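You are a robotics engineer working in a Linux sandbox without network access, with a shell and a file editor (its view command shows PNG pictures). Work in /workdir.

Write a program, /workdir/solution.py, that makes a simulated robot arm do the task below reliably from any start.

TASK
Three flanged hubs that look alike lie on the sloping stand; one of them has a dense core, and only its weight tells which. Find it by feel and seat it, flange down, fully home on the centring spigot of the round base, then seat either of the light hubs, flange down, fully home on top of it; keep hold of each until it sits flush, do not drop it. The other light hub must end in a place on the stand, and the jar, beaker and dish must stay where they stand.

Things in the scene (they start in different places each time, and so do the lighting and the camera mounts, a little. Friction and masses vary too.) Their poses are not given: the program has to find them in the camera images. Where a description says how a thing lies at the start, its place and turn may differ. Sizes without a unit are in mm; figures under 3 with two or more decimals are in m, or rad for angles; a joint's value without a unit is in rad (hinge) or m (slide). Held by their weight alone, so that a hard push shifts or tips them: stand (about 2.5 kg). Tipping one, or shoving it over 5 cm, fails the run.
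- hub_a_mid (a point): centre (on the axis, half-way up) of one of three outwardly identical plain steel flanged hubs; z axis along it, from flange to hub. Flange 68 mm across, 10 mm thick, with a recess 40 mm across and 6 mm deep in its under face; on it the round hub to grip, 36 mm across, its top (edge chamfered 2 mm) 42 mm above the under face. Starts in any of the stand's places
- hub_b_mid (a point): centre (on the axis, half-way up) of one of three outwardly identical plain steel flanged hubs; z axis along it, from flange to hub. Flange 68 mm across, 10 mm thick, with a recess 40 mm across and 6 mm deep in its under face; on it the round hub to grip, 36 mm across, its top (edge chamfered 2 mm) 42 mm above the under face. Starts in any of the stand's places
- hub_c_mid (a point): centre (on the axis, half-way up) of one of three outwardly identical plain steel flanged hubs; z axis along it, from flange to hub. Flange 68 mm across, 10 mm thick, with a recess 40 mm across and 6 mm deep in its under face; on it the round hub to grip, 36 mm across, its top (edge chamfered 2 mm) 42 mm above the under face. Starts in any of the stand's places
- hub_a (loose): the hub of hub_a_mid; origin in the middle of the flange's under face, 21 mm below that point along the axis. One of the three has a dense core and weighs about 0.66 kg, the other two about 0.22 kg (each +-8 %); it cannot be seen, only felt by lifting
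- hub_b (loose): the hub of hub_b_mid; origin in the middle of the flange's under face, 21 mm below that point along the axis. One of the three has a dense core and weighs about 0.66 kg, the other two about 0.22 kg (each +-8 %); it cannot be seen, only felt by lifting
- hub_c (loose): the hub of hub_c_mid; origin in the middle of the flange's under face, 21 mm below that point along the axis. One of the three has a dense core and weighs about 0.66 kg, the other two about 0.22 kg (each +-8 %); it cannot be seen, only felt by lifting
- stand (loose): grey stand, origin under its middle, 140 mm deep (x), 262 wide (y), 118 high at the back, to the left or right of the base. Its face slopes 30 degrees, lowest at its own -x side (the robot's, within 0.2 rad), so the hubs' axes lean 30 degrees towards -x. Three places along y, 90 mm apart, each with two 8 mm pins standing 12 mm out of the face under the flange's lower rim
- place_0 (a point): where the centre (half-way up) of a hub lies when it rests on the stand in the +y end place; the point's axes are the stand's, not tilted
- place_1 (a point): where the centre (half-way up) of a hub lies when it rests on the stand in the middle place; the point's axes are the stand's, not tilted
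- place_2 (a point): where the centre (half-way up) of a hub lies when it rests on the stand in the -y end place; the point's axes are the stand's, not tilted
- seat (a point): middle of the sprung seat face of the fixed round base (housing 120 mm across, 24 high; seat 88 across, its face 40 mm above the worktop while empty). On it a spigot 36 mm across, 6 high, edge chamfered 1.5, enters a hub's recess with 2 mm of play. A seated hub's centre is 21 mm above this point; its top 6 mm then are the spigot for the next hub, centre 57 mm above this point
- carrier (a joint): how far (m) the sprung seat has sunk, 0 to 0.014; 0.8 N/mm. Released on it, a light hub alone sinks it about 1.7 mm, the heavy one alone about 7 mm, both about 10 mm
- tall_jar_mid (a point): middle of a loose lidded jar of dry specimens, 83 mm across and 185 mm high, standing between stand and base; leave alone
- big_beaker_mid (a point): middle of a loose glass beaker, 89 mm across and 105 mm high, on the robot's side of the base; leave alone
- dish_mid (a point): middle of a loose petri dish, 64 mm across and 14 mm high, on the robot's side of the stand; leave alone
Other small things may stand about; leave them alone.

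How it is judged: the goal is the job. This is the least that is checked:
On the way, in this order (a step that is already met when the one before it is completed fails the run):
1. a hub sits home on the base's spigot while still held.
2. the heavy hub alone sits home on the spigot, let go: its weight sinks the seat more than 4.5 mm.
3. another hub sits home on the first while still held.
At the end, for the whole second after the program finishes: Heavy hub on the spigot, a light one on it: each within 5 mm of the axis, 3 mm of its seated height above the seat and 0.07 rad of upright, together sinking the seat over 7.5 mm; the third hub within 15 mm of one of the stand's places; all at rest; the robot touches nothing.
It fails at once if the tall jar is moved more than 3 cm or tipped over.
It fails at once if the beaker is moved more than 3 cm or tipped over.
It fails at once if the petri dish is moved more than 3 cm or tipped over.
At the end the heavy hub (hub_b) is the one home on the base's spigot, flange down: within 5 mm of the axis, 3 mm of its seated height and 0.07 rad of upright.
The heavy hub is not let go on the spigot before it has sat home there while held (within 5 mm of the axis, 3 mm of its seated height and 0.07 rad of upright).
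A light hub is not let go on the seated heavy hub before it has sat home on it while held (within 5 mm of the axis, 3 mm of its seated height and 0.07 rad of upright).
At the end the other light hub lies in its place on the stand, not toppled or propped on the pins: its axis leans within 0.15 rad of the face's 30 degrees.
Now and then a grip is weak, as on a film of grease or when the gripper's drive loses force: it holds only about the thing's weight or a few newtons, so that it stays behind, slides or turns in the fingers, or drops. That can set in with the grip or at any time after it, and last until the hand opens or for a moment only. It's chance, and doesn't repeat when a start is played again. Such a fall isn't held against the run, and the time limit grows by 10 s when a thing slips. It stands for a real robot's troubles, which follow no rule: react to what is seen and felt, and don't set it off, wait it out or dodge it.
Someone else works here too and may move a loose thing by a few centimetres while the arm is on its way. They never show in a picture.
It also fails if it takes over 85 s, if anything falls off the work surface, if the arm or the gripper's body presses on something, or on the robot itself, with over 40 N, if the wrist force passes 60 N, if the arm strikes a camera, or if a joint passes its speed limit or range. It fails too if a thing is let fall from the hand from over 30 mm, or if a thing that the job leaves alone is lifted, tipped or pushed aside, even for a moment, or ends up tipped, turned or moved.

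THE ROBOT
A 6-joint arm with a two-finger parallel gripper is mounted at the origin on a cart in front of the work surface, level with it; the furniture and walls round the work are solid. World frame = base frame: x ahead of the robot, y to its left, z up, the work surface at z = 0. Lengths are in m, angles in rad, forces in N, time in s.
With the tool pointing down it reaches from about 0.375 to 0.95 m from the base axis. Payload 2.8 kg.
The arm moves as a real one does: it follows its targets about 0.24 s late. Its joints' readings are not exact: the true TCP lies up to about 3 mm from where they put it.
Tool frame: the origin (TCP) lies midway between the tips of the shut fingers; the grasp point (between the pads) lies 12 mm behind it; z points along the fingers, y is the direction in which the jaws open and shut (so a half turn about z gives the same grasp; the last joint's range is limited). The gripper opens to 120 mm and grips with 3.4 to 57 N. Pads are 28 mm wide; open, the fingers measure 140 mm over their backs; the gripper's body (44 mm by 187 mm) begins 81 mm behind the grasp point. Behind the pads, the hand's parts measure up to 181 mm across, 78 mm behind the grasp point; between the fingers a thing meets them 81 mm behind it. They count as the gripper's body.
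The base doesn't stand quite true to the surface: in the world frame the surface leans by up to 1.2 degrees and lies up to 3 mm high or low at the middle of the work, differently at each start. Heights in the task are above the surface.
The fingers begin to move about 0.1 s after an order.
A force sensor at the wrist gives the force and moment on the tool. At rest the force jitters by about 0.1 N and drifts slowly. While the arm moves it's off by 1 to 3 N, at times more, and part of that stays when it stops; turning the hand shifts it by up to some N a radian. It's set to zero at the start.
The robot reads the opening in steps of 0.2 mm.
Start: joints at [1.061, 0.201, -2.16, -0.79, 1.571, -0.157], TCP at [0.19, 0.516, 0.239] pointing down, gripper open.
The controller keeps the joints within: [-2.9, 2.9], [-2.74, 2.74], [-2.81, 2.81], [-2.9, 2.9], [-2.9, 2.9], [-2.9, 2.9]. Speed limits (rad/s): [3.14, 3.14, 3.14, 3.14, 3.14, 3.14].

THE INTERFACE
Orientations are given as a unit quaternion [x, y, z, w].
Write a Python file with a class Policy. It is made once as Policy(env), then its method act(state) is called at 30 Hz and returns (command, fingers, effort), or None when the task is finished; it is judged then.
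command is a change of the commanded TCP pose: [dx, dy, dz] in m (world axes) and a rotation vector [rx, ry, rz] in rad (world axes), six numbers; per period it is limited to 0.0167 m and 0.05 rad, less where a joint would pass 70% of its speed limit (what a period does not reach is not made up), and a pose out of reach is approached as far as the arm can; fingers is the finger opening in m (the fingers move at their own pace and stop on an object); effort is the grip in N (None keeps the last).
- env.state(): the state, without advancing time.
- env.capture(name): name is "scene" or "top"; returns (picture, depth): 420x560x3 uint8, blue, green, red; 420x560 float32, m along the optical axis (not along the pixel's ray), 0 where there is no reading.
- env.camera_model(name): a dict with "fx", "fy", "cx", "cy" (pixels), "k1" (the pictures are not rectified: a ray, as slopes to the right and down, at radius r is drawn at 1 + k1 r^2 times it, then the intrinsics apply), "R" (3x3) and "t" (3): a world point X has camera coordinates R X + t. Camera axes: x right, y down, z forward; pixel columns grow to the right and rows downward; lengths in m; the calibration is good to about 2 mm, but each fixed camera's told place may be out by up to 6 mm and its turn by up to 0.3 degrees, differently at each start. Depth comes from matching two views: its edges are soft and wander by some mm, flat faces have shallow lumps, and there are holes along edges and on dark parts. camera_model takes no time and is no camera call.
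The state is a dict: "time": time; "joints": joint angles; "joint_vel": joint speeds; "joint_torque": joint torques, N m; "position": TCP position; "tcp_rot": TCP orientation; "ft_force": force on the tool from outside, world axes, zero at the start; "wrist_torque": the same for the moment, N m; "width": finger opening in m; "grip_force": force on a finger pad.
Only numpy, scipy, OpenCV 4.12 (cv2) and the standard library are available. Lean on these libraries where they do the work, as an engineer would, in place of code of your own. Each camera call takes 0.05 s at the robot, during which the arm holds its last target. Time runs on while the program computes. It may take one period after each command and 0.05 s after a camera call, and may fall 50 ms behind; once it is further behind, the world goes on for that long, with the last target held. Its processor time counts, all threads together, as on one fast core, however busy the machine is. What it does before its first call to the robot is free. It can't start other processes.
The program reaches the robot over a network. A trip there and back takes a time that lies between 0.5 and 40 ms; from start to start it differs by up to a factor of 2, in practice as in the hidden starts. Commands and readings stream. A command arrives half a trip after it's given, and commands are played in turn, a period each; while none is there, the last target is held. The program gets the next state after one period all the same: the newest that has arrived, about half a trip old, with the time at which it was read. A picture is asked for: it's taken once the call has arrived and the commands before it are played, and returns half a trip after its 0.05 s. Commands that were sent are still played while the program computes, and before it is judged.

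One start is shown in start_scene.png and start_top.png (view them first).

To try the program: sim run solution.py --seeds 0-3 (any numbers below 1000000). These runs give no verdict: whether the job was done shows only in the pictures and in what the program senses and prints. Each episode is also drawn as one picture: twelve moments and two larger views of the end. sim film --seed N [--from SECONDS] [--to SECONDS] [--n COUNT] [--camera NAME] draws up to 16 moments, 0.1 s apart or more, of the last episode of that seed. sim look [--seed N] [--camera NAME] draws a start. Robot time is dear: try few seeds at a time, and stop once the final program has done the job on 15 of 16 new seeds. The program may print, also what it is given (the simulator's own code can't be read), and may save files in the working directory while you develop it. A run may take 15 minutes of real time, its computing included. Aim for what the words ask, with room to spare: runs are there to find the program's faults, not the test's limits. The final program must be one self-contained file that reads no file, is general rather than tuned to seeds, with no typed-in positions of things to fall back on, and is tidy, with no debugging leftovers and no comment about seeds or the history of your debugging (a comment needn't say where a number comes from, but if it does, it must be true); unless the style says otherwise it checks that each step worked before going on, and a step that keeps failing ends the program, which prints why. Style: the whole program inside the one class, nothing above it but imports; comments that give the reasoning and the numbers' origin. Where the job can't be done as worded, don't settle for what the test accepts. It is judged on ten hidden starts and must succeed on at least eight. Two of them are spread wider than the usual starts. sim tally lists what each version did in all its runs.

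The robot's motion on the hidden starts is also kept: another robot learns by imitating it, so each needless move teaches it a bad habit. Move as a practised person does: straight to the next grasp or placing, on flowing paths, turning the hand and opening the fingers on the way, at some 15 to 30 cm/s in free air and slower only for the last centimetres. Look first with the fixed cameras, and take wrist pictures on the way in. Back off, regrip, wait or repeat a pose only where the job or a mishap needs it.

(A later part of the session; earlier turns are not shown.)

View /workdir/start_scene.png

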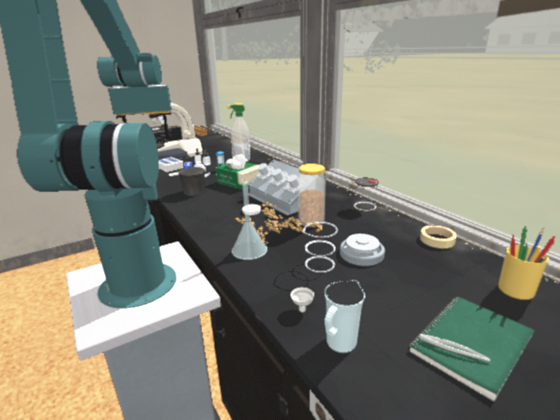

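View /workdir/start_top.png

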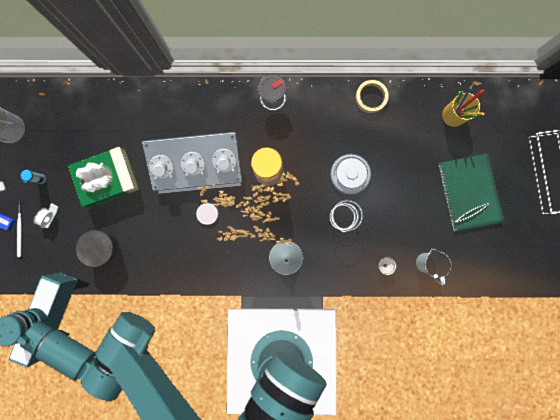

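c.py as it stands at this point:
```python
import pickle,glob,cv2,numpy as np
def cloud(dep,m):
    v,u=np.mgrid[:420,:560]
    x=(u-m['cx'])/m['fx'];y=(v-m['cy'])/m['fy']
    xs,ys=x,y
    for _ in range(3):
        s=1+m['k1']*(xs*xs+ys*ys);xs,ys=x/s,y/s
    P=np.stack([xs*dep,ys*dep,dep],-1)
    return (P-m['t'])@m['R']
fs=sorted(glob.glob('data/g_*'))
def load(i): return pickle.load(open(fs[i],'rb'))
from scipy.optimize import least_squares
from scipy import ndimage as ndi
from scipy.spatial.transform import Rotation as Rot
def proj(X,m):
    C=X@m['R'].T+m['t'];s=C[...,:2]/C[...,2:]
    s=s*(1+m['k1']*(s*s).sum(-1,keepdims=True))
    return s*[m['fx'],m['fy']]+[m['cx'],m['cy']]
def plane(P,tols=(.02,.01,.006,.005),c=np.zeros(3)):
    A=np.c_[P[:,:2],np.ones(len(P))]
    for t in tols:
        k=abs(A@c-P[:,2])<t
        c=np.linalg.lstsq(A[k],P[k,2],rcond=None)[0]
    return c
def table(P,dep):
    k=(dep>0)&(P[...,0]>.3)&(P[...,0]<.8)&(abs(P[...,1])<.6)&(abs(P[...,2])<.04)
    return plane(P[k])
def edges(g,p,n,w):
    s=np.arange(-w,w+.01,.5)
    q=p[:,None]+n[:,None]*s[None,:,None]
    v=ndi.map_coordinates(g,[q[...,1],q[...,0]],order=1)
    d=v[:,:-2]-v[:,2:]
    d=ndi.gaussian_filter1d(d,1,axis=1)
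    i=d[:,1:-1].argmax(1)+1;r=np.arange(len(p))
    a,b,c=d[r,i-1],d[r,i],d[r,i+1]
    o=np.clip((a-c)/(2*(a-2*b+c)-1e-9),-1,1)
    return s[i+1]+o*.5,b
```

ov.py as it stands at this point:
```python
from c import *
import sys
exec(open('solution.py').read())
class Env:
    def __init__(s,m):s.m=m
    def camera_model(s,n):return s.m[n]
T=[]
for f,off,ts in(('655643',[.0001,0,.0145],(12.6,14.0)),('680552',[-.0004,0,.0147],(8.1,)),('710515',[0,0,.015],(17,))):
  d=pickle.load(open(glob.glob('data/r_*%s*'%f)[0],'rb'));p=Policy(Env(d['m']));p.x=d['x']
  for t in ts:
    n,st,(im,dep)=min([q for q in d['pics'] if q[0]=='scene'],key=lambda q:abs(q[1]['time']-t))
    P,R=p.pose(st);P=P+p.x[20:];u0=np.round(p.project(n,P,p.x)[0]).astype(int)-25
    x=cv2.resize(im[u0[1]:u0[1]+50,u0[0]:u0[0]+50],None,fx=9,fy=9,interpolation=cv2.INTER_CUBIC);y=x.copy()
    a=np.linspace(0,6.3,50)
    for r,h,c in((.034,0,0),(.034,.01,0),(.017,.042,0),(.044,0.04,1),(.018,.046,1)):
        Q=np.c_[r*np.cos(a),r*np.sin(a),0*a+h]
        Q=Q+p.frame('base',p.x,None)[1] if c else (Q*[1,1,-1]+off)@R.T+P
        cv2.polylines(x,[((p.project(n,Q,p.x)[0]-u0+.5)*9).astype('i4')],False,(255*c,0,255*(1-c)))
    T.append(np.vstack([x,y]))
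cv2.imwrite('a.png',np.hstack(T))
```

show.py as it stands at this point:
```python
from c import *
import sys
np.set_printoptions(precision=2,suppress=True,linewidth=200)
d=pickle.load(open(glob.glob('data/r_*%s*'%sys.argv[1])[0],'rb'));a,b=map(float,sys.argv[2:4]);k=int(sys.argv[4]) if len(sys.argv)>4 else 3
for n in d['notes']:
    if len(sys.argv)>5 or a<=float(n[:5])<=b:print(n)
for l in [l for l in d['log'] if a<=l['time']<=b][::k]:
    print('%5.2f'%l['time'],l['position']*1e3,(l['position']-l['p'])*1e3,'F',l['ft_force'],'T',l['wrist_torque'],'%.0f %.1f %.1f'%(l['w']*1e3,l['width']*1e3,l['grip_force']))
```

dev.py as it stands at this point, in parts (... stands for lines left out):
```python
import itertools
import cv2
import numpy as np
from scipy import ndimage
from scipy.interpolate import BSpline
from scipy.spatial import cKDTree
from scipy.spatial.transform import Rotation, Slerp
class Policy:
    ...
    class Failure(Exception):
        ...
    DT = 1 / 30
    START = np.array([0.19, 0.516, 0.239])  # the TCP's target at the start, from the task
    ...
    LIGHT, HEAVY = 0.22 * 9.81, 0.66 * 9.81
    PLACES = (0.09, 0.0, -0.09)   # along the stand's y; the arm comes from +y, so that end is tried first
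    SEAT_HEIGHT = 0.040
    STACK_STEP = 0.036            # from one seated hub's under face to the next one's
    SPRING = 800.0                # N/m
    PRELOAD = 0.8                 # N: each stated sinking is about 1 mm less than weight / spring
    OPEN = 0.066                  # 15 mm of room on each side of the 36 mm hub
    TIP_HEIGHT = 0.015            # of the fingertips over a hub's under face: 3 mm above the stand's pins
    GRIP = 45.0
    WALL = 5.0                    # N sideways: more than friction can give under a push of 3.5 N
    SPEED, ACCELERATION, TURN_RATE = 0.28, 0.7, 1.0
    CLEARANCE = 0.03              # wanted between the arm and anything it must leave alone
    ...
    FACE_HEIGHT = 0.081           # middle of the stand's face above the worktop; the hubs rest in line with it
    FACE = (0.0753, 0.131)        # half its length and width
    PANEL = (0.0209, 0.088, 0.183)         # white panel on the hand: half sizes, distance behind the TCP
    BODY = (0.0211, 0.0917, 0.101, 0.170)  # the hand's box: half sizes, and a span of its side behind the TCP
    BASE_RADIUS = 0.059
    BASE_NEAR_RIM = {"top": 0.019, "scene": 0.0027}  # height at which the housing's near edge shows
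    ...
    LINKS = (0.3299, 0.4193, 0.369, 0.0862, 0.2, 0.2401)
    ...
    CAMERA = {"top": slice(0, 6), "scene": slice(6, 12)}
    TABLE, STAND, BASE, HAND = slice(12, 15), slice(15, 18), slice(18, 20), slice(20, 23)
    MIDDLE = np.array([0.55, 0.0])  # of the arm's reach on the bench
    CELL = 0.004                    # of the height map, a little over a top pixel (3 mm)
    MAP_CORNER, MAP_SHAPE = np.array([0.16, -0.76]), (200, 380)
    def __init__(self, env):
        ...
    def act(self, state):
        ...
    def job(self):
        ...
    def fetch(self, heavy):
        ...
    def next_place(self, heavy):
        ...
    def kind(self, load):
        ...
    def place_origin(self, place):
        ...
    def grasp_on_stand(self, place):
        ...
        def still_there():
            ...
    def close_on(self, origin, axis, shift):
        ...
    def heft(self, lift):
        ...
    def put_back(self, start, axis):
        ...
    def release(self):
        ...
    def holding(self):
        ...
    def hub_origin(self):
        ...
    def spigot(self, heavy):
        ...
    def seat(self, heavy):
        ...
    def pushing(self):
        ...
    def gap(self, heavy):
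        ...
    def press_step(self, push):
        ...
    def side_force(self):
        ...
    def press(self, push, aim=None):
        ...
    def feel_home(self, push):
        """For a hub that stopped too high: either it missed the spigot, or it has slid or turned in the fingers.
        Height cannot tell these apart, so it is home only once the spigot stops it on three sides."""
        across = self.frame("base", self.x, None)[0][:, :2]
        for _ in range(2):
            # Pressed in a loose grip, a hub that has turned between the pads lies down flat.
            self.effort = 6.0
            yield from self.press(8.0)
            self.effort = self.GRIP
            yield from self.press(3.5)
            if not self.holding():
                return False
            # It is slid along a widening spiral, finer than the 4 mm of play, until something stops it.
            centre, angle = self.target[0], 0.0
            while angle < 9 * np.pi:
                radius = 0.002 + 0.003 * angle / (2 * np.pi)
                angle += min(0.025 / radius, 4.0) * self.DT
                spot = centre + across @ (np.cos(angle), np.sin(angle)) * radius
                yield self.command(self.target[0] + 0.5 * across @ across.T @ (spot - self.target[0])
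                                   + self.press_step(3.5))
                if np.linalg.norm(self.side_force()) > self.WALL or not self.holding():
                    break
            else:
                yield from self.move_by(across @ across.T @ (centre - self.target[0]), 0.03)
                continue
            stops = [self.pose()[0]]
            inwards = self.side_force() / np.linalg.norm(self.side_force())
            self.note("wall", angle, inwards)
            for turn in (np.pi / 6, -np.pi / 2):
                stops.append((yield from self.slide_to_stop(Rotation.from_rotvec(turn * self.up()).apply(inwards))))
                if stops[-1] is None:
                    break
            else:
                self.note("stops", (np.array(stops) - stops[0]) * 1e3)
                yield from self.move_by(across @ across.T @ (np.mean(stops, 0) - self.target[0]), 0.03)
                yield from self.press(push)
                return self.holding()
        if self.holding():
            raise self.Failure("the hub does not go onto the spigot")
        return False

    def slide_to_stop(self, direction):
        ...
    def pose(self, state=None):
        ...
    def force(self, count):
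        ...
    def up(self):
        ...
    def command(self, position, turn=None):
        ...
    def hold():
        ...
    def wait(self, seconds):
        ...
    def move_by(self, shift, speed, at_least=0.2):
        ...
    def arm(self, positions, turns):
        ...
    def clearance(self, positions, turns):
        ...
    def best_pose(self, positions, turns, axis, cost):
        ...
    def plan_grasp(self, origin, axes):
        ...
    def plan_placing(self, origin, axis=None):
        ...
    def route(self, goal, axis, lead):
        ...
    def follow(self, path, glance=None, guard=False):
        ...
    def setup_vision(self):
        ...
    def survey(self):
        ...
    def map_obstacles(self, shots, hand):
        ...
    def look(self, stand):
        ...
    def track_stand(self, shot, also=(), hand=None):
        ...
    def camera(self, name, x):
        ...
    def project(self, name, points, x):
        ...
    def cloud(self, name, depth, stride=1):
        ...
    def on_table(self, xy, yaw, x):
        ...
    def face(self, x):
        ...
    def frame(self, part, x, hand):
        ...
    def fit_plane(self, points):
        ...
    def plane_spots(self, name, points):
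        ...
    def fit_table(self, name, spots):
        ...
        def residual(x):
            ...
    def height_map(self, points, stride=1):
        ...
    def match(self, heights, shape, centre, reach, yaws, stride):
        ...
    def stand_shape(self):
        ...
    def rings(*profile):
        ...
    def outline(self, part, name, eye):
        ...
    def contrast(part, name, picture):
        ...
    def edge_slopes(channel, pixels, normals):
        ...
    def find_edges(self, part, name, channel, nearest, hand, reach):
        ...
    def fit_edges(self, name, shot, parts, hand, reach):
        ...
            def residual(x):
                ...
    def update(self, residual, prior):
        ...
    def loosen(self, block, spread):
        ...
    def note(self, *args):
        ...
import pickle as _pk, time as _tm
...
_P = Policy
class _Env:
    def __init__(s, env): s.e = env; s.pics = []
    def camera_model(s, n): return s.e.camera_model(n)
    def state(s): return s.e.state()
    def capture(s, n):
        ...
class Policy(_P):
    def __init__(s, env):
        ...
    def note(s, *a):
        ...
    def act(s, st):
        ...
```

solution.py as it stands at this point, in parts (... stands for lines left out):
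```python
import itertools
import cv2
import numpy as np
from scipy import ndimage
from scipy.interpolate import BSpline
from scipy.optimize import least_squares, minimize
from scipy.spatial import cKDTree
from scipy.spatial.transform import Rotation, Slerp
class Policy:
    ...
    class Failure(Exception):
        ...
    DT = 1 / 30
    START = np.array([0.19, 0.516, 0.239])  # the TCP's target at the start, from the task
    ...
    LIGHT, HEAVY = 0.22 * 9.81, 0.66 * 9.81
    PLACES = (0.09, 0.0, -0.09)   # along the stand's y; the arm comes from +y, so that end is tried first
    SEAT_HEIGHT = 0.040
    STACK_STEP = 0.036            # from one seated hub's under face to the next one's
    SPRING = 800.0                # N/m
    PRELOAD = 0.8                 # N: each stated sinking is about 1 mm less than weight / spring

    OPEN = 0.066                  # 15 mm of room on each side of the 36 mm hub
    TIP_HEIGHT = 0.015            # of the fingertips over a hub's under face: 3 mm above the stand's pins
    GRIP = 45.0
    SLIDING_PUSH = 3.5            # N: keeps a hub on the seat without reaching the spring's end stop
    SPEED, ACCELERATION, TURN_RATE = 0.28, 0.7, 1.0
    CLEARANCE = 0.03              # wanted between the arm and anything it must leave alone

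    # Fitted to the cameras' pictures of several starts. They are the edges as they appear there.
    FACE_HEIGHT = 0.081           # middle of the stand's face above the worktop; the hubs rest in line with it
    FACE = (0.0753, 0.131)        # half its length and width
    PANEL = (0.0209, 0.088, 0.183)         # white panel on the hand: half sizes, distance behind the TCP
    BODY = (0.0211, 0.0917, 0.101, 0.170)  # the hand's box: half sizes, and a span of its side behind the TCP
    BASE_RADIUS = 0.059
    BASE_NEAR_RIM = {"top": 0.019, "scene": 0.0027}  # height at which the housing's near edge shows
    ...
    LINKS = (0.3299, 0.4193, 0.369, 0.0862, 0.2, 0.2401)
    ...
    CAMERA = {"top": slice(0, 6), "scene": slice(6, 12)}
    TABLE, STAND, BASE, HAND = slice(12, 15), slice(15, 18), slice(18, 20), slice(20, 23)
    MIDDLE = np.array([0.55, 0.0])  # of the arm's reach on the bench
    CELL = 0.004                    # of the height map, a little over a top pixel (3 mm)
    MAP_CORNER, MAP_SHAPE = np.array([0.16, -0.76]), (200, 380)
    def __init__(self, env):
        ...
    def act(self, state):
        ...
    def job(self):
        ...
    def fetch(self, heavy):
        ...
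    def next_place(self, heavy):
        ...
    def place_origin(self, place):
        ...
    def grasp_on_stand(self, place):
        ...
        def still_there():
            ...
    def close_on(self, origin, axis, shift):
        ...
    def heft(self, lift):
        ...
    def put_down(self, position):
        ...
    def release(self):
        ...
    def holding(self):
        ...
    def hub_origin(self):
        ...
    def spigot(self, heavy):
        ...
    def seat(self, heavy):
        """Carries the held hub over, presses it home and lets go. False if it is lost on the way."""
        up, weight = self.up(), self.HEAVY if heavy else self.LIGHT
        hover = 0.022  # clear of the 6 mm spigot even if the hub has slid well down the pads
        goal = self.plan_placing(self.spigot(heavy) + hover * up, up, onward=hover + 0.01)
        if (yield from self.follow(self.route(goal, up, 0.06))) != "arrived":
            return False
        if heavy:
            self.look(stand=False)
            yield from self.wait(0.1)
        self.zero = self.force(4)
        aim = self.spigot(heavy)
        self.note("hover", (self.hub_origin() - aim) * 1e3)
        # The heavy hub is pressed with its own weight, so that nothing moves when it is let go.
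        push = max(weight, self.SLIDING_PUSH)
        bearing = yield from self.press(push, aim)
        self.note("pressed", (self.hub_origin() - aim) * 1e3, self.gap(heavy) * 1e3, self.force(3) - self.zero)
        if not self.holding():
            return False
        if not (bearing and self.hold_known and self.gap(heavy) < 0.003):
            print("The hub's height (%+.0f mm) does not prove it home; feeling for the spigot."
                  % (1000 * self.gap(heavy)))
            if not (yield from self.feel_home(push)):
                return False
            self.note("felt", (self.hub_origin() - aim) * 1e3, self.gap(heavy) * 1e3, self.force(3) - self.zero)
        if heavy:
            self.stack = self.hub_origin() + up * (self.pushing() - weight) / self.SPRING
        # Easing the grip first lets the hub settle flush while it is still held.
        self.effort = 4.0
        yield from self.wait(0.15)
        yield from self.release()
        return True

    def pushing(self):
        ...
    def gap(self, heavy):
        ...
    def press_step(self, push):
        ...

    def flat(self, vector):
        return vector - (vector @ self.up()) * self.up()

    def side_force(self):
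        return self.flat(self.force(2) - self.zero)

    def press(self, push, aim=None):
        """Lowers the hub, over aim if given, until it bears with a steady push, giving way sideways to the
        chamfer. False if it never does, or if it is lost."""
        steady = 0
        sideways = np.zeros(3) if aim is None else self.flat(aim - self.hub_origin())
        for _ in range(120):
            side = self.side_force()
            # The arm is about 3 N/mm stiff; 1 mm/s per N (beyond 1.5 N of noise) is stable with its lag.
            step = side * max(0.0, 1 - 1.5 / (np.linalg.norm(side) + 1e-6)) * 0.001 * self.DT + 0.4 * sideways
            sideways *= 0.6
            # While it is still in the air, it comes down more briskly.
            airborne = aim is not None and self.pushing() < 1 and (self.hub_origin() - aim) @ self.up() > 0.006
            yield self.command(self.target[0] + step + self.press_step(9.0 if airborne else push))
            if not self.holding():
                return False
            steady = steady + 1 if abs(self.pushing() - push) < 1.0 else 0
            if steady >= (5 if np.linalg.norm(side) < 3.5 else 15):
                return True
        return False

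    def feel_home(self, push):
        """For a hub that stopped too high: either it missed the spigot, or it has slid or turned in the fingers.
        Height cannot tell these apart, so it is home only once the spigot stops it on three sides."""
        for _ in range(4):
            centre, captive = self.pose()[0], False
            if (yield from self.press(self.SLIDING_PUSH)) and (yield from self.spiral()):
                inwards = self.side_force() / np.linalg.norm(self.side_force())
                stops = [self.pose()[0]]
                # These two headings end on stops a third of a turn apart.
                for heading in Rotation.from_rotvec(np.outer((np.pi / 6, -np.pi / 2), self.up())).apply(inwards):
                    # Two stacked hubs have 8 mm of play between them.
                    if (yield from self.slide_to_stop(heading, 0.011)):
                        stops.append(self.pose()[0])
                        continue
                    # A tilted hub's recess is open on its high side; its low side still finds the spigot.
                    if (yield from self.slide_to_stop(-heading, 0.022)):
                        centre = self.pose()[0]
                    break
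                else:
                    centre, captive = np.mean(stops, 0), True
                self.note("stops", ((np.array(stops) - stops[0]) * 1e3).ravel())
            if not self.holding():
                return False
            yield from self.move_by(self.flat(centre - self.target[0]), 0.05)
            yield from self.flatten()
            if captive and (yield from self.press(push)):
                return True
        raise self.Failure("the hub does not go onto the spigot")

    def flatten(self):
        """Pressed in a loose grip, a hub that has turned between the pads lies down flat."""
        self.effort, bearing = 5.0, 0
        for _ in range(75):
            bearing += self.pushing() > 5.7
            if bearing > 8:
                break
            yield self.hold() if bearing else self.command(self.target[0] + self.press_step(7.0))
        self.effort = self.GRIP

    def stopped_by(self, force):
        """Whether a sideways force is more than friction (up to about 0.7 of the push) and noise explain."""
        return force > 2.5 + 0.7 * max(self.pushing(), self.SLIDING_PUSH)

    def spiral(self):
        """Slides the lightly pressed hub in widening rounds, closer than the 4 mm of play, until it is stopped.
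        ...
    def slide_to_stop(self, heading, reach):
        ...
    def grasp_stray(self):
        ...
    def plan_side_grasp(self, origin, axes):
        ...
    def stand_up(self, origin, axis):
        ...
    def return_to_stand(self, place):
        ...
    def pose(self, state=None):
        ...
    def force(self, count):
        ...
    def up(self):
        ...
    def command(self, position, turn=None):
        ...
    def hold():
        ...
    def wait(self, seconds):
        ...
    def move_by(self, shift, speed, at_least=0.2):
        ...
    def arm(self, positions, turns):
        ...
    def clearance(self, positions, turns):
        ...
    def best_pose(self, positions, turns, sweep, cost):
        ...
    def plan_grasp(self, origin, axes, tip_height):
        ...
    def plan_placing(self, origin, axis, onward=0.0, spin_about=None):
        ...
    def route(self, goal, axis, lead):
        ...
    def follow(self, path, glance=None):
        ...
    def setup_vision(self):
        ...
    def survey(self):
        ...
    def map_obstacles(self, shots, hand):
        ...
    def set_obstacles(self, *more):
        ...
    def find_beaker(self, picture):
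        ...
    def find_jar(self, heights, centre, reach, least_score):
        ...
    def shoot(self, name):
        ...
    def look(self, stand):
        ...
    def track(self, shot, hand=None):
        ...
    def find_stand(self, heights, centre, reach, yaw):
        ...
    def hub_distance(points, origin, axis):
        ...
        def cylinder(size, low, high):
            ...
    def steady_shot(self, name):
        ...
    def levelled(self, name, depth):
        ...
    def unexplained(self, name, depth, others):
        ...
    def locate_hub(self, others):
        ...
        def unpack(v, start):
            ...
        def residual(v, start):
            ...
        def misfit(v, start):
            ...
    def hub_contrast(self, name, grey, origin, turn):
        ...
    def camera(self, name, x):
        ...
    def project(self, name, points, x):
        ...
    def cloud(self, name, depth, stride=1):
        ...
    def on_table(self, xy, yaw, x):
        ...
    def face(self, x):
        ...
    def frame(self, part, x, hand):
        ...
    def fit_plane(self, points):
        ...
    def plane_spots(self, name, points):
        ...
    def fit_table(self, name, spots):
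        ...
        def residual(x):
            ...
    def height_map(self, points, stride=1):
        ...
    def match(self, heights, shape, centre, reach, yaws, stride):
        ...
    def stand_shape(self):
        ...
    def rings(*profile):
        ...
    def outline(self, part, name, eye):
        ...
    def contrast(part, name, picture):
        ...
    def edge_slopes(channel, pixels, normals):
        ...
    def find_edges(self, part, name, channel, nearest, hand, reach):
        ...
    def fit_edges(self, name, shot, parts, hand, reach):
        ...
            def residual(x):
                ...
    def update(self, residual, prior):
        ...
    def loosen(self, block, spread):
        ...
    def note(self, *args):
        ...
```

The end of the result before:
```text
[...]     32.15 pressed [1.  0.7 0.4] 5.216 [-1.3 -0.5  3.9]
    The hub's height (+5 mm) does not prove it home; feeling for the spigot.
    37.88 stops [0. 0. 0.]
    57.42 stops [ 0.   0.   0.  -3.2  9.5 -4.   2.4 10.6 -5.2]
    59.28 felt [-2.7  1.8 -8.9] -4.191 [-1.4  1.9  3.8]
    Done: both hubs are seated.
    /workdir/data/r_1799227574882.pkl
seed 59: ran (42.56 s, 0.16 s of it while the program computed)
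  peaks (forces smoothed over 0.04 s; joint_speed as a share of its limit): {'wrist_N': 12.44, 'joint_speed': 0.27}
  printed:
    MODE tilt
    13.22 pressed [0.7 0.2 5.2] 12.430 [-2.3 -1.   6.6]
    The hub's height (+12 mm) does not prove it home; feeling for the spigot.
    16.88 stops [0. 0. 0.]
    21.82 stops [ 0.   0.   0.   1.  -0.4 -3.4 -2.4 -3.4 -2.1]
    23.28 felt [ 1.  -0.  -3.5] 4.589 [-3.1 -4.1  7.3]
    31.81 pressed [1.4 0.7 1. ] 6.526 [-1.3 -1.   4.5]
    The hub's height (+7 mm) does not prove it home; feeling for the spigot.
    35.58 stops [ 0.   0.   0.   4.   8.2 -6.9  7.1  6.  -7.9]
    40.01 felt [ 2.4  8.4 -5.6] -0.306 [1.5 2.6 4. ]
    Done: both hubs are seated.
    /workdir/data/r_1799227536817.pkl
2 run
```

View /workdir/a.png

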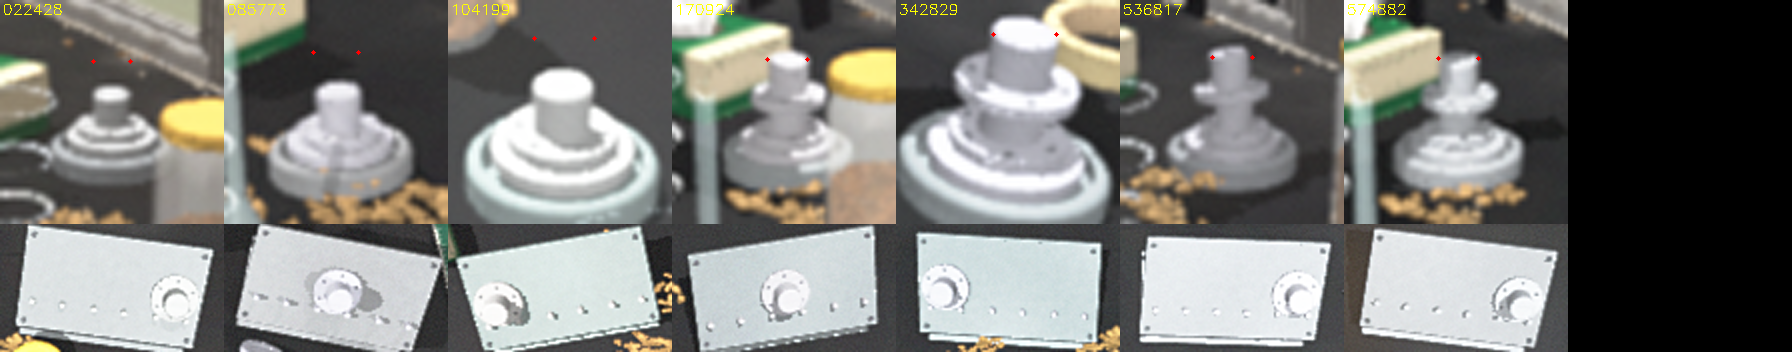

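```bash
cd /workdir; cat > ov.py <<'E'
from c import *
import sys
exec(open('solution.py').read())
class Env:
    def __init__(s,m):s.m=m
    def camera_model(s,n):return s.m[n]
T=[]
for f in sys.argv[1:]:
    d=pickle.load(open(glob.glob('data/r_*%s*'%f)[0],'rb'));p=Policy(Env(d['m']));p.x=d['x']
    n,st,(im,dep)=d['pics'][-1];B=p.frame('base',p.x,None)[1];u0=np.round(p.project(n,B+[0,0,.055],p.x)[0]).astype(int)-25
    x=cv2.resize(im[u0[1]:u0[1]+50,u0[0]:u0[0]+50],None,fx=9,fy=9,interpolation=cv2.INTER_CUBIC);x=cv2.normalize(x,None,0,255,cv2.NORM_MINMAX);y=x.copy()
    a=np.linspace(0,6.3,50)
    for r,h in((.034,.03),(.034,.04),(.034,.066),(.034,.076),(.017,.108)):
        Q=np.c_[r*np.cos(a),r*np.sin(a),0*a]+B+h*p.up()
        cv2.polylines(x,[((p.project(n,Q,p.x)[0]-u0+.5)*9).astype('i4')],False,(0,0,255))
    T.append(np.vstack([x,y]))
cv2.imwrite('a.png',np.hstack(T))
E
python3 ov.py 536817 574882 342829 116302;python3 show.py 536817 17 23.8 5 | cut -c1-125; python3 show.py 536817 35 40.8 5 | cut -c1-125
```

View /workdir/a.png

```text
21.82 stops [ 0.   0.   0.   1.  -0.4 -3.4 -2.4 -3.4 -2.1]
23.28 felt [ 1.  -0.  -3.5] 4.589 [-3.1 -4.1  7.3]
23.62 plan 48 0.917 51.215 [-0.6 -2.3 -2.1]
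23.62 route 13.378 41.378 0.270
17.02 [586.9  237.49  60.08] [-0.01 -0.07  0.39] F [ 3.38  9.   -2.88] T [ 2.19 -1.02  0.36] 0 35.0 45.0
17.18 [586.5  233.13  59.4 ] [-0.57 -4.74  3.07] F [-0.62 -0.46 -4.38] T [ 0.29 -0.24  0.09] 0 36.0 5.0
17.35 [586.77 233.38  59.6 ] [-0.31 -4.47  4.54] F [ 0.9   0.61 -3.93] T [ 0.4  -0.54  0.16] 0 36.0 5.0
17.52 [587.52 233.11  57.14] [ 0.44 -4.72  3.95] F [ 0.59 -2.13 -3.49] T [-0.09 -0.35  0.18] 0 36.0 5.0
17.68 [587.67 233.43  54.79] [ 0.6  -4.37  2.8 ] F [ 1.2  -4.51 -1.21] T [-0.87 -0.43  0.15] 0 36.0 4.9
17.85 [587.85 233.69  53.06] [ 0.78 -4.11  1.21] F [ 0.62 -5.59  0.42] T [-1.07 -0.35  0.11] 0 35.8 5.0
18.02 [587.95 233.8   52.38] [ 0.88 -4.    0.53] F [ 0.7  -5.46  0.63] T [-1.09 -0.32  0.1 ] 0 35.8 5.0
18.18 [588.01 233.82  52.21] [ 0.74 -3.38 -3.1 ] F [ 0.77 -5.35  0.75] T [-1.08 -0.32  0.11] 0 35.2 44.9
18.35 [588.01 233.83  52.21] [ 0.5  -2.56 -4.05] F [ 0.66 -5.48  0.71] T [-1.08 -0.31  0.11] 0 35.2 44.9
18.52 [588.02 233.83  52.22] [ 0.26 -1.73 -4.24] F [ 0.51 -5.48  0.76] T [-1.09 -0.31  0.11] 0 35.2 44.9
18.68 [588.01 233.83  52.21] [ 0.   -0.92 -4.33] F [ 0.7  -5.42  0.71] T [-1.09 -0.31  0.11] 0 35.2 44.9
18.85 [588.03 233.86  52.71] [-0.16 -0.03 -3.91] F [-0.09 -5.6   0.26] T [-1.13 -0.1   0.08] 0 35.2 44.9
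19.02 [588.08 233.92  52.91] [-0.24  0.9  -3.77] F [-0.34 -5.65  0.13] T [-1.12 -0.1   0.08] 0 35.2 44.9
19.18 [588.12 233.97  53.05] [-0.31  1.78 -3.59] F [-0.33 -5.39  0.03] T [-1.09 -0.09  0.08] 0 35.2 44.9
19.35 [588.17 234.03  53.18] [-0.37  2.64 -3.47] F [-0.44 -5.06 -0.11] T [-1.06 -0.1   0.08] 0 35.2 44.9
19.52 [588.24 233.98  53.22] [-0.38  3.23 -3.26] F [-0.7  -3.84 -0.7 ] T [-0.76 -0.03  0.08] 0 35.2 44.9
19.68 [588.57 234.05  54.7 ] [-0.01  3.66 -1.64] F [-2.03 -1.06 -1.36] T [-0.11  0.28  0.07] 0 35.2 44.9
19.85 [588.79 233.15  55.58] [ 0.21  2.78 -0.3 ] F [ 0.12  2.08 -2.6 ] T [ 0.54 -0.27  0.1 ] 0 35.0 45.0
20.02 [588.46 232.58  55.68] [-3.9  -2.82 -0.35] F [-0.08  2.62 -2.71] T [ 0.64 -0.38  0.13] 0 35.0 45.0
20.18 [588.46 232.47  55.61] [-1.15 -5.54 -0.17] F [-2.29  2.89 -2.69] T [0.68 0.21 0.01] 0 35.0 45.0
20.35 [591.19 232.08  57.02] [ 5.48 -5.43  1.26] F [-1.98  0.05 -3.47] T [ 0.13  0.24 -0.  ] 0 35.0 45.0
20.52 [590.91 234.09  57.56] [ 7.69 -0.34  1.21] F [ 0.51 -3.49 -3.86] T [-0.5  -0.31  0.1 ] 0 35.0 45.0
20.68 [589.92 234.22  57.4 ] [-2.88  1.76  1.13] F [ 6.04 -2.73 -3.63] T [-0.35 -1.48  0.37] 0 35.0 45.0
20.85 [589.3  234.01  56.96] [-6.08  2.96  0.81] F [ 4.   -3.22 -3.22] T [-0.48 -1.11  0.23] 0 35.0 45.0
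21.02 [589.88 233.96  55.34] [-7.59  4.32 -0.82] F [-4.6  -3.39 -2.26] T [-0.48  0.71 -0.09] 0 35.0 45.0
21.18 [591.83 233.75  54.27] [-2.74  3.04 -1.7 ] F [-9.38  0.38 -1.19] T [ 0.14  1.69 -0.34] 0 35.0 45.0
21.35 [592.16 233.58  53.42] [ 3.8   1.62 -2.67] F [-11.46   1.21  -0.96] T [ 0.3   2.13 -0.46] 0 35.0 45.0
21.52 [592.04 233.48  53.66] [ 6.06  2.52 -2.59] F [-5.27  3.41 -0.53] T [ 0.7   0.81 -0.13] 0 35.0 45.0
21.68 [590.76 231.84  54.31] [ 7.04  1.96 -1.87] F [ 1.16  2.03 -1.02] T [ 0.57 -0.65  0.21] 0 35.0 45.0
21.85 [588.38 230.7   56.17] [ 4.76  0.89 -0.19] F [ 6.6   3.66 -2.81] T [ 0.78 -1.61  0.36] 0 35.0 45.0
22.02 [588.22 230.66  57.74] [-1.82 -2.07  1.43] F [ 9.82  4.19 -4.06] T [ 0.99 -2.23  0.5 ] 0 35.0 45.0
22.18 [588.   230.53  57.32] [-2.39 -2.3   4.53] F [ 5.66  2.78 -3.69] T [ 0.66 -1.29  0.37] 0 35.8 5.0
22.35 [588.62 230.79  56.23] [-1.77 -2.03  3.91] F [-2.34 -0.64 -1.72] T [-0.02  0.32  0.01] 0 35.8 5.0
22.52 [589.25 231.34  53.12] [-1.13 -1.47  1.36] F [-4.05 -2.01 -0.37] T [-0.39  0.63 -0.09] 0 35.8 5.0
22.68 [590.   232.    52.04] [-0.39 -0.81  0.28] F [-4.66 -2.56  0.47] T [-0.5  0.7 -0.1] 0 35.8 5.0
22.85 [590.22 232.2   51.48] [ 0.08 -0.38 -0.68] F [-4.63 -2.56  0.91] T [-0.54  0.7  -0.09] 0 35.0 45.0
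23.02 [590.3  232.27  51.45] [ 0.53  0.11 -0.92] F [-4.47 -2.68  0.86] T [-0.55  0.72 -0.09] 0 35.0 45.0
23.18 [590.3  232.27  51.44] [ 0.9   0.54 -0.89] F [-4.43 -3.    0.92] T [-0.59  0.68 -0.09] 0 35.0 45.0
23.35 [590.31 232.63  51.43] [ 1.05  1.09 -0.93] F [-4.17 -2.82  0.79] T [-0.58  0.66 -0.08] 0 35.8 4.0
23.52 [590.3  232.63  51.47] [ 1.05  1.09 -0.89] F [-4.05 -2.66  0.83] T [-0.58  0.61 -0.07] 66 35.8 4.0
23.68 [590.61 233.95  51.85] [ 1.36  2.32 -5.92] F [-0.45  1.24  0.18] T [ 0.16 -0.03  0.05] 66 59.7 0.0
35.58 stops [ 0.   0.   0.   4.   8.2 -6.9  7.1  6.  -7.9]
40.01 felt [ 2.4  8.4 -5.6] -0.306 [1.5 2.6 4. ]
35.01 [591.81 249.28  84.29] [-3.24  7.84 -1.  ] F [-6.2  -2.18  2.24] T [-0.73  1.15 -0.03] 0 35.0 45.0
35.17 [591.99 248.75  84.11] [-4.48  9.36 -1.42] F [-7.8   0.95  2.52] T [-0.01  1.53 -0.1 ] 0 35.0 45.0
35.34 [592.88 247.53  84.35] [-5.01 10.2  -1.34] F [-6.99  2.48  2.6 ] T [ 0.3   1.35 -0.1 ] 0 35.0 45.0
35.51 [593.7  245.78  84.37] [-5.6  10.51 -1.42] F [-6.91  3.69  2.38] T [ 0.61  1.37 -0.1 ] 0 35.0 45.0
35.67 [594.53 244.33  84.5 ] [-2.7   7.07 -1.31] F [-6.75  3.97  2.41] T [ 0.84  1.29 -0.09] 0 35.0 45.0
35.84 [594.86 243.63  84.52] [ 2.97  0.96 -1.2 ] F [-6.31  4.43  2.56] T [ 0.87  1.21 -0.07] 0 35.0 45.0
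36.01 [594.87 243.62  84.53] [ 4.4  -0.46  0.96] F [-6.    4.13  2.47] T [ 0.79  1.18 -0.06] 0 35.0 45.0
36.17 [594.65 243.44  84.95] [ 4.19 -0.61  3.11] F [ 0.14 -0.15  1.87] T [-0.15 -0.27  0.03] 0 35.8 5.0
36.34 [593.2  243.97  84.59] [ 2.74 -0.06  3.43] F [ 1.03 -0.35  1.8 ] T [-0.11 -0.51  0.02] 0 35.8 5.0
36.51 [592.57 244.27  83.85] [2.11 0.24 2.69] F [1.22 0.34 2.64] T [-0.09 -0.64  0.02] 0 35.8 5.0
36.67 [592.13 244.34  82.57] [1.67 0.3  1.56] F [2.62 0.32 3.73] T [-0.06 -0.88  0.03] 0 35.8 5.0
36.84 [591.8  244.33  81.89] [1.34 0.29 0.88] F [3.47 0.34 4.24] T [-0.01 -1.13  0.04] 0 35.8 5.0
37.01 [591.73 244.4   81.8 ] [ 0.92  0.34 -2.91] F [3.36 0.3  6.28] T [-0.02 -1.02  0.06] 0 35.2 45.0
37.17 [591.72 244.42  81.8 ] [ 0.4   0.4  -5.48] F [3.14 0.38 6.43] T [-0.04 -1.04  0.06] 0 35.0 45.0
37.34 [591.58 244.37  81.91] [-0.28  0.41 -5.56] F [4.88 0.97 4.01] T [ 0.09 -1.45  0.07] 0 35.0 45.0
37.51 [591.38 244.35  82.87] [-1.34  0.39 -3.05] F [5.54 1.07 3.64] T [ 0.15 -1.63  0.09] 0 35.0 45.0
37.67 [591.3  244.34  82.82] [-2.35  0.36 -2.79] F [5.86 1.36 3.8 ] T [ 0.16 -1.65  0.1 ] 0 35.0 45.0
37.84 [591.3  244.33  82.79] [-3.3   0.31 -2.74] F [5.83 1.3  3.42] T [ 0.16 -1.68  0.1 ] 0 35.0 45.0
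38.01 [591.4  244.37  82.74] [-4.07  0.32 -2.74] F [4.5  0.99 3.68] T [ 0.08 -1.38  0.1 ] 0 35.0 45.0
38.17 [591.55 244.43  82.62] [-4.45  0.43 -2.96] F [2.11 0.28 3.87] T [-0.06 -0.88  0.08] 0 35.0 45.0
38.34 [591.87 244.57  82.38] [-4.21  0.64 -3.12] F [-2.46 -1.39  3.81] T [-0.35  0.22  0.06] 0 35.0 45.0
38.51 [592.73 245.04  82.81] [-3.13  1.33 -2.88] F [-4.59 -1.1   3.98] T [-0.4   0.77  0.01] 0 35.0 45.0
38.67 [593.29 245.25  83.11] [-2.13  1.79 -2.64] F [-5.96 -1.16  3.35] T [-0.46  1.09 -0.01] 0 35.0 45.0
38.84 [593.37 245.28  83.14] [-1.47  2.1  -2.36] F [-6.3  -1.39  3.16] T [-0.46  1.12 -0.01] 0 35.0 45.0
39.01 [593.41 245.19  83.11] [-0.81  2.26 -2.37] F [-6.66 -0.51  3.28] T [-0.29  1.17 -0.02] 0 35.0 45.0
39.17 [593.46 245.17  83.14] [-0.13  2.4  -2.48] F [-6.49 -0.26  3.29] T [-0.23  1.18 -0.02] 0 35.0 45.0
39.34 [593.47 245.16  83.14] [ 0.48  2.53 -2.42] F [-6.36 -0.32  3.26] T [-0.22  1.18 -0.03] 0 35.0 45.0
39.51 [593.47 245.15  83.14] [ 1.09  2.67 -2.37] F [-6.53 -0.15  3.2 ] T [-0.22  1.18 -0.02] 0 35.0 45.0
39.67 [593.34 245.1   83.15] [ 1.52  2.75 -2.4 ] F [-4.49  0.36  3.21] T [-0.07  0.66 -0.01] 0 35.0 45.0
39.84 [593.06 244.64  84.26] [ 1.27  2.29 -1.19] F [-1.16  2.64  2.15] T [ 0.39 -0.07  0.03] 0 35.0 45.0
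40.01 [592.66 243.84  85.1 ] [ 0.82  1.38 -0.55] F [0.26 3.56 1.75] T [ 0.68 -0.35  0.02] 0 35.0 45.0
40.17 [592.19 242.33  84.99] [ 0.35 -0.13 -0.67] F [-0.02  2.06  1.61] T [ 0.3  -0.3   0.05] 66 35.8 4.0
40.34 [591.34 241.56  84.33] [-0.49 -0.91 -2.11] F [-1.58  0.35  0.08] T [-0.05 -0.01  0.04] 66 45.5 0.0
40.51 [591.16 241.58  84.44] [ -0.68  -1.25 -23.36] F [-1.04  0.66 -0.06] T [-0.   -0.01  0.04] 66 65.3 0.0
40.67 [592.29 241.9   94.56] [  0.46  -1.44 -44.85] F [-1.2   0.31 -0.56] T [ 0.01 -0.02  0.04] 66 65.9 0.0
```

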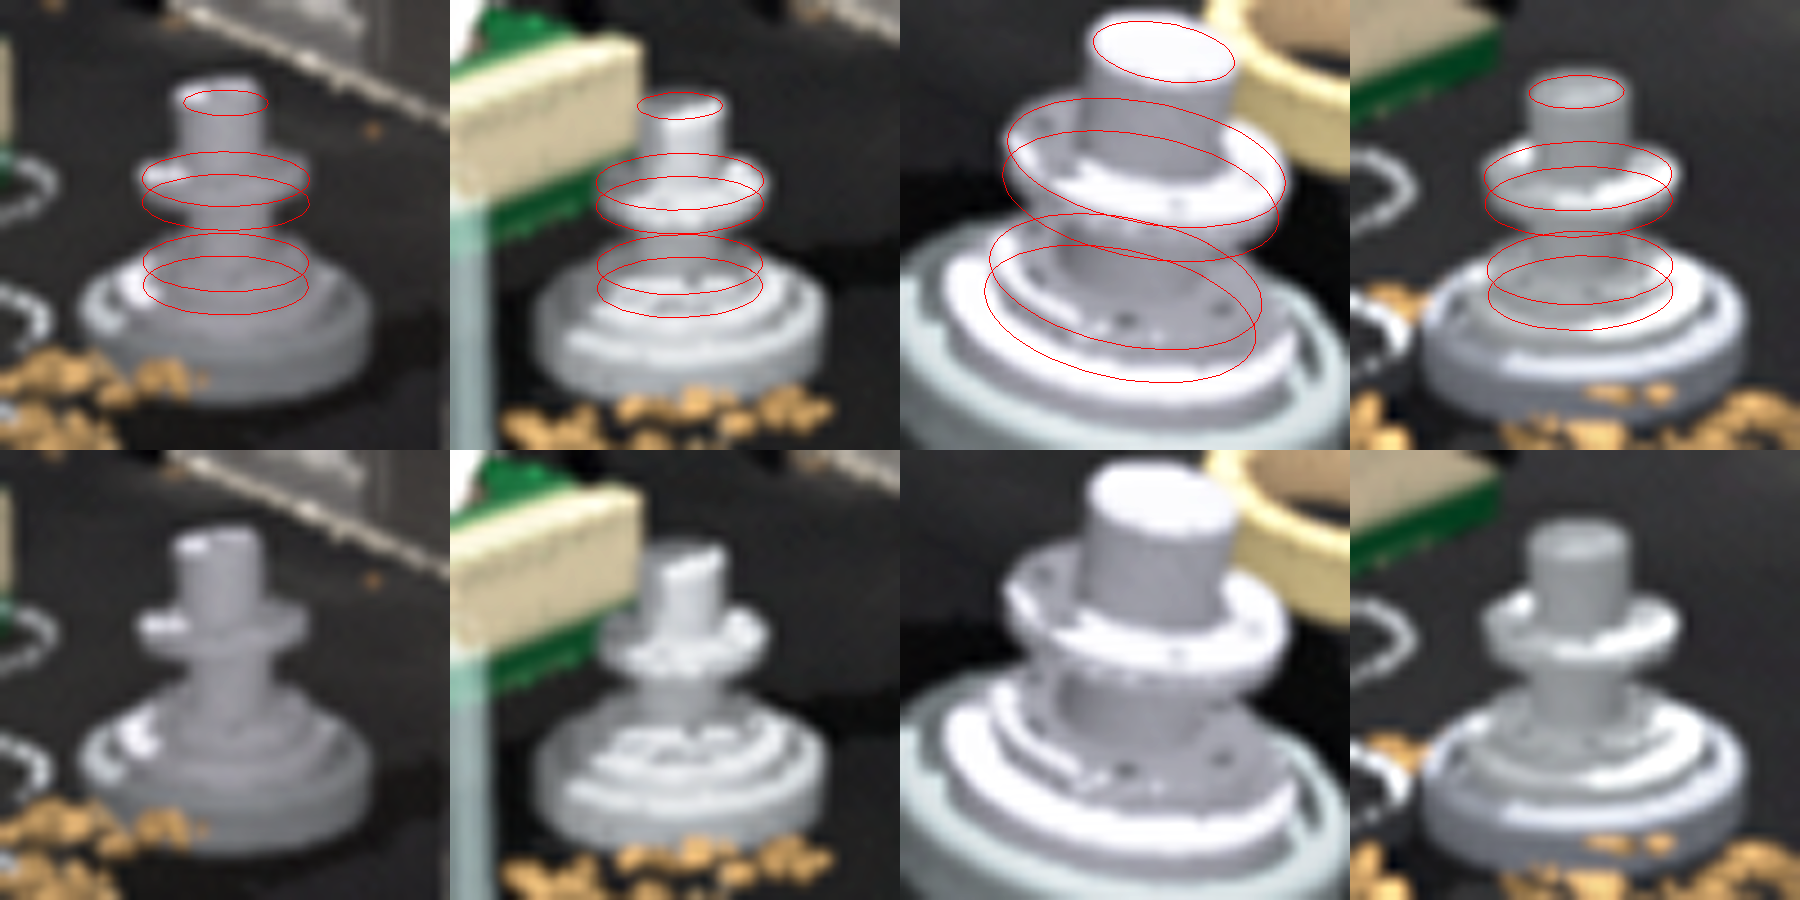

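```bash
cd /workdir; python3 - <<'E'
s=open('solution.py').read()
def rep(a,b,new):
    global s
    i=s.index(a);j=s.index(b,i);s=s[:i]+new+s[j:]
def sub(a,b):
    global s
    assert a in s,a
    s=s.replace(a,b)
rep("    def flatten(","    def stopped_by","")
sub('''            yield from self.flatten()
            if captive and (yield from self.press(push)):
                return True
''','''            # Pressed in a loose grip, a hub that has turned between the pads lies down flat.
            # One that is wedged on the chamfer instead goes on pushing sideways.
            self.effort = self.LOOSE
            settled = yield from self.press(push + 1.0, patience=60)
            if captive and settled and np.linalg.norm(self.side_force()) < 3.0:
                return True
            self.effort = self.GRIP
''')
sub("def press(self, push, aim=None):","def press(self, push, aim=None, patience=15):")
sub("chamfer. False if it never does, or if it is lost.","chamfer for up to `patience` periods more. False if it never bears, or if it is lost.")
sub("        for _ in range(120):\n            side","        calm = 0\n        for _ in range(105 + patience):\n            side")
sub("        steady = 0\n        sideways","        steady = calm = 0\n        sideways");sub("        calm = 0\n        for _ in range(105","        for _ in range(105")
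sub('''            if steady >= (5 if np.linalg.norm(side) < 3.5 else 15):
''','''            calm = calm + 1 if np.linalg.norm(side) < 0.5 * push + 0.5 - patience / 40 else 0
            if min(steady, calm) >= 5 or steady >= patience:
''')
sub("0.5 * push + 0.5 - patience / 40","side_limit")
sub("aim=None, patience=15):","aim=None, side_limit=3.5, patience=15):")
sub("push + 1.0, patience=60)","push + 1.0, side_limit=2.0, patience=60)")
sub("chamfer for up to `patience` periods more. False if it never bears, or if it is lost.","chamfer until the side force is under its limit or `patience` periods have passed.\n        False if it never bears, or if it is lost.")
sub("        self.effort = 4.0\n","        self.effort = self.LOOSE\n")
sub("    GRIP = 45.0\n","    GRIP, LOOSE = 45.0, 4.0       # N: for carrying, and for letting a supported hub settle\n")
open('solution.py','w').write(s)
E
(cat solution.py wrap.py; echo "MODES=['tilt']"; cat inj.py) > dev2.py;  sim run dev2.py --seeds 59-62 | grep -v "drawn\|glance\|at grasp\|weighed"; python3 ov.py $(ls data/r_* | tail -4 | cut -c15-20)
```

View /workdir/a.png

```text
seed 59: ran (58.8 s, 0.13 s of it while the program computed)
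  peaks (forces smoothed over 0.04 s; joint_speed as a share of its limit): {'wrist_N': 11.9, 'joint_speed': 0.27}
  printed:
    MODE tilt
    13.21 pressed [0.2 1.  2.8] 10.107 [-2.6 -0.6  6.6]
    The hub's height (+10 mm) does not prove it home; feeling for the spigot.
    17.51 stops [0. 0. 0.]
    25.01 stops [ 0.   0.   0.  -2.1 -0.9  2.9  0.5  0.8  1.5]
    33.81 stops [ 0.   0.   0.   1.1  0.4 -1.  -1.2 -1.6 -0.6]
    39.71 stops [ 0.   0.   0.  -1.9 -2.2  2.1 -1.5  2.6  2.2]
    42.54 felt [ 2.   2.3 -5.8] 3.172 [-1.  -1.4  7.9]
    51.07 pressed [1.3 1.2 2.6] 7.124 [-0.4  0.7  3.6]
    The hub's height (+7 mm) does not prove it home; feeling for the spigot.
    53.80 stops [ 0.   0.   0.   4.7  3.7 -3.2  6.9  2.  -3.9]
    56.20 felt [ 1.8  6.4 -5.2] 0.591 [-1.8 -2.   4.6]
    Done: both hubs are seated.
    /workdir/data/r_1799227893606.pkl
seed 60: ran (46.07 s, 0.25 s of it while the program computed)
  peaks (forces smoothed over 0.04 s; joint_speed as a share of its limit): {'wrist_N': 13.46, 'joint_speed': 0.38}
  printed:
    MODE tilt
    17.30 pressed [1.2 0.  2.3] 9.370 [-1.8 -0.8  6.4]
    The hub's height (+9 mm) does not prove it home; feeling for the spigot.
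    20.87 stops [0. 0. 0.]
    27.03 stops [ 0.   0.   0.  -0.5 -4.6  1.4 -3.  -3.1  2. ]
    35.43 stops [ 0.   0.   0.   0.6 -1.4 -0.2 -4.  -0.8  0.1]
    41.73 stops [ 0.   0.   0.  -1.2 -2.1  1.8 -2.3  2.6  1.8]
    Stopped: the hub does not go onto the spigot
    /workdir/data/r_1799227889000.pkl
seed 61: ran (63.06 s, 0.23 s of it while the program computed)
  peaks (forces smoothed over 0.04 s; joint_speed as a share of its limit): {'wrist_N': 11.67, 'joint_speed': 0.32}
  printed:
    MODE tilt
    12.82 pressed [1.3 0.5 5.1] 11.450 [-0.3 -0.7  5.9]
    The hub's height (+11 mm) does not prove it home; feeling for the spigot.
    18.09 stops [0. 0. 0.]
    24.39 stops [ 0.   0.   0.   1.7  0.6  0.3 -1.2 -2.7  0.7]
    30.12 stops [ 0.   0.   0.  -1.8  3.1 -0.   2.3  4.   1.1]
    38.29 stops [ 0.   0.   0.   0.7 -2.5 -0.6 -3.  -3.9 -1.4]
    40.26 felt [ 2.2  0.  -2.6] 5.461 [ 2.  -0.   7.3]
    48.23 pressed [0.9 0.7 0.5] 5.667 [-1.4 -1.   4.1]
    The hub's height (+6 mm) does not prove it home; feeling for the spigot.
    51.83 stops [0. 0. 0.]
    55.50 stops [ 0.   0.   0.  -1.1  6.1 -0.3  3.6  7.2 -1.2]
    60.50 felt [-0.6  1.1 -9.3] -3.444 [1.6 0.9 4.7]
    Done: both hubs are seated.
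    /workdir/data/r_1799227929844.pkl
seed 62: ran (50.54 s, 0.27 s of it while the program computed)
  peaks (forces smoothed over 0.04 s; joint_speed as a share of its limit): {'wrist_N': 12.12, 'joint_speed': 0.3}
  printed:
    MODE tilt
    16.70 pressed [0.3 0.4 1.5] 8.226 [-2.1 -0.7  6.2]
    The hub's height (+8 mm) does not prove it home; feeling for the spigot.
    19.97 stops [0. 0. 0.]
    28.60 stops [ 0.   0.   0.  -3.4 -3.2  1.7 -4.3 -2.6  2.8]
    35.00 stops [ 0.   0.   0.  -1.9 -0.9  2.   0.2  0.5  1.4]
    43.20 stops [ 0.   0.   0.  -0.7  4.6 -0.  -0.2  4.7 -1.2]
    Stopped: the hub does not go onto the spigot
    /workdir/data/r_1799227857108.pkl
4 run
```

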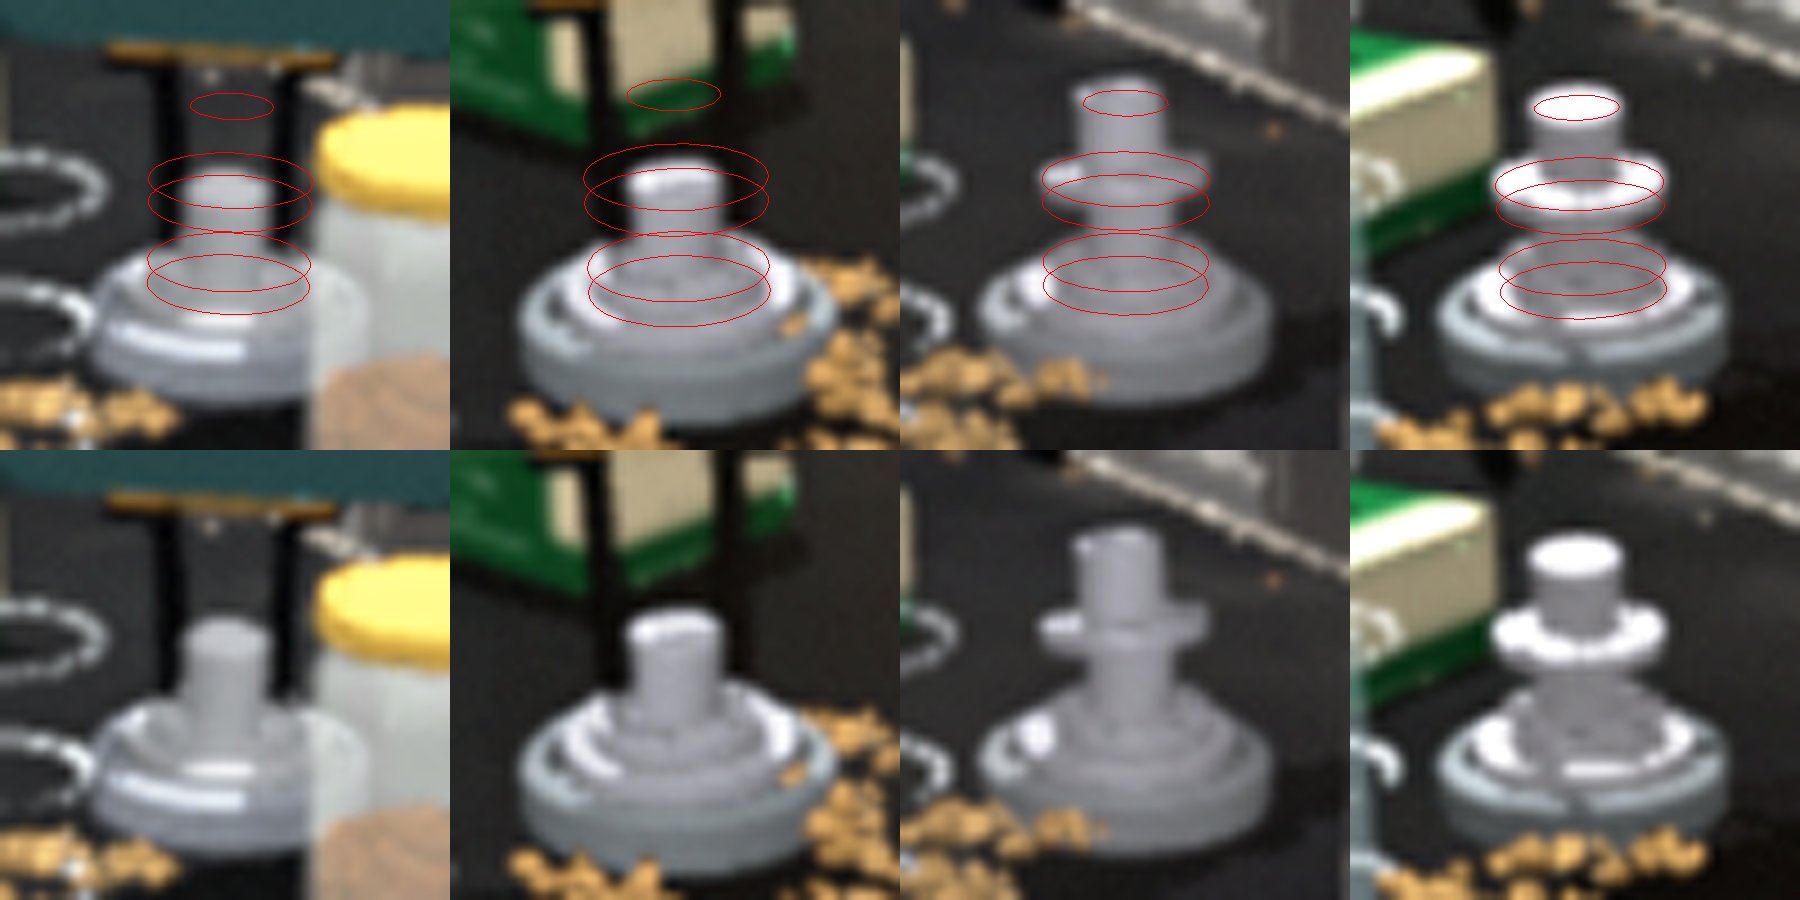

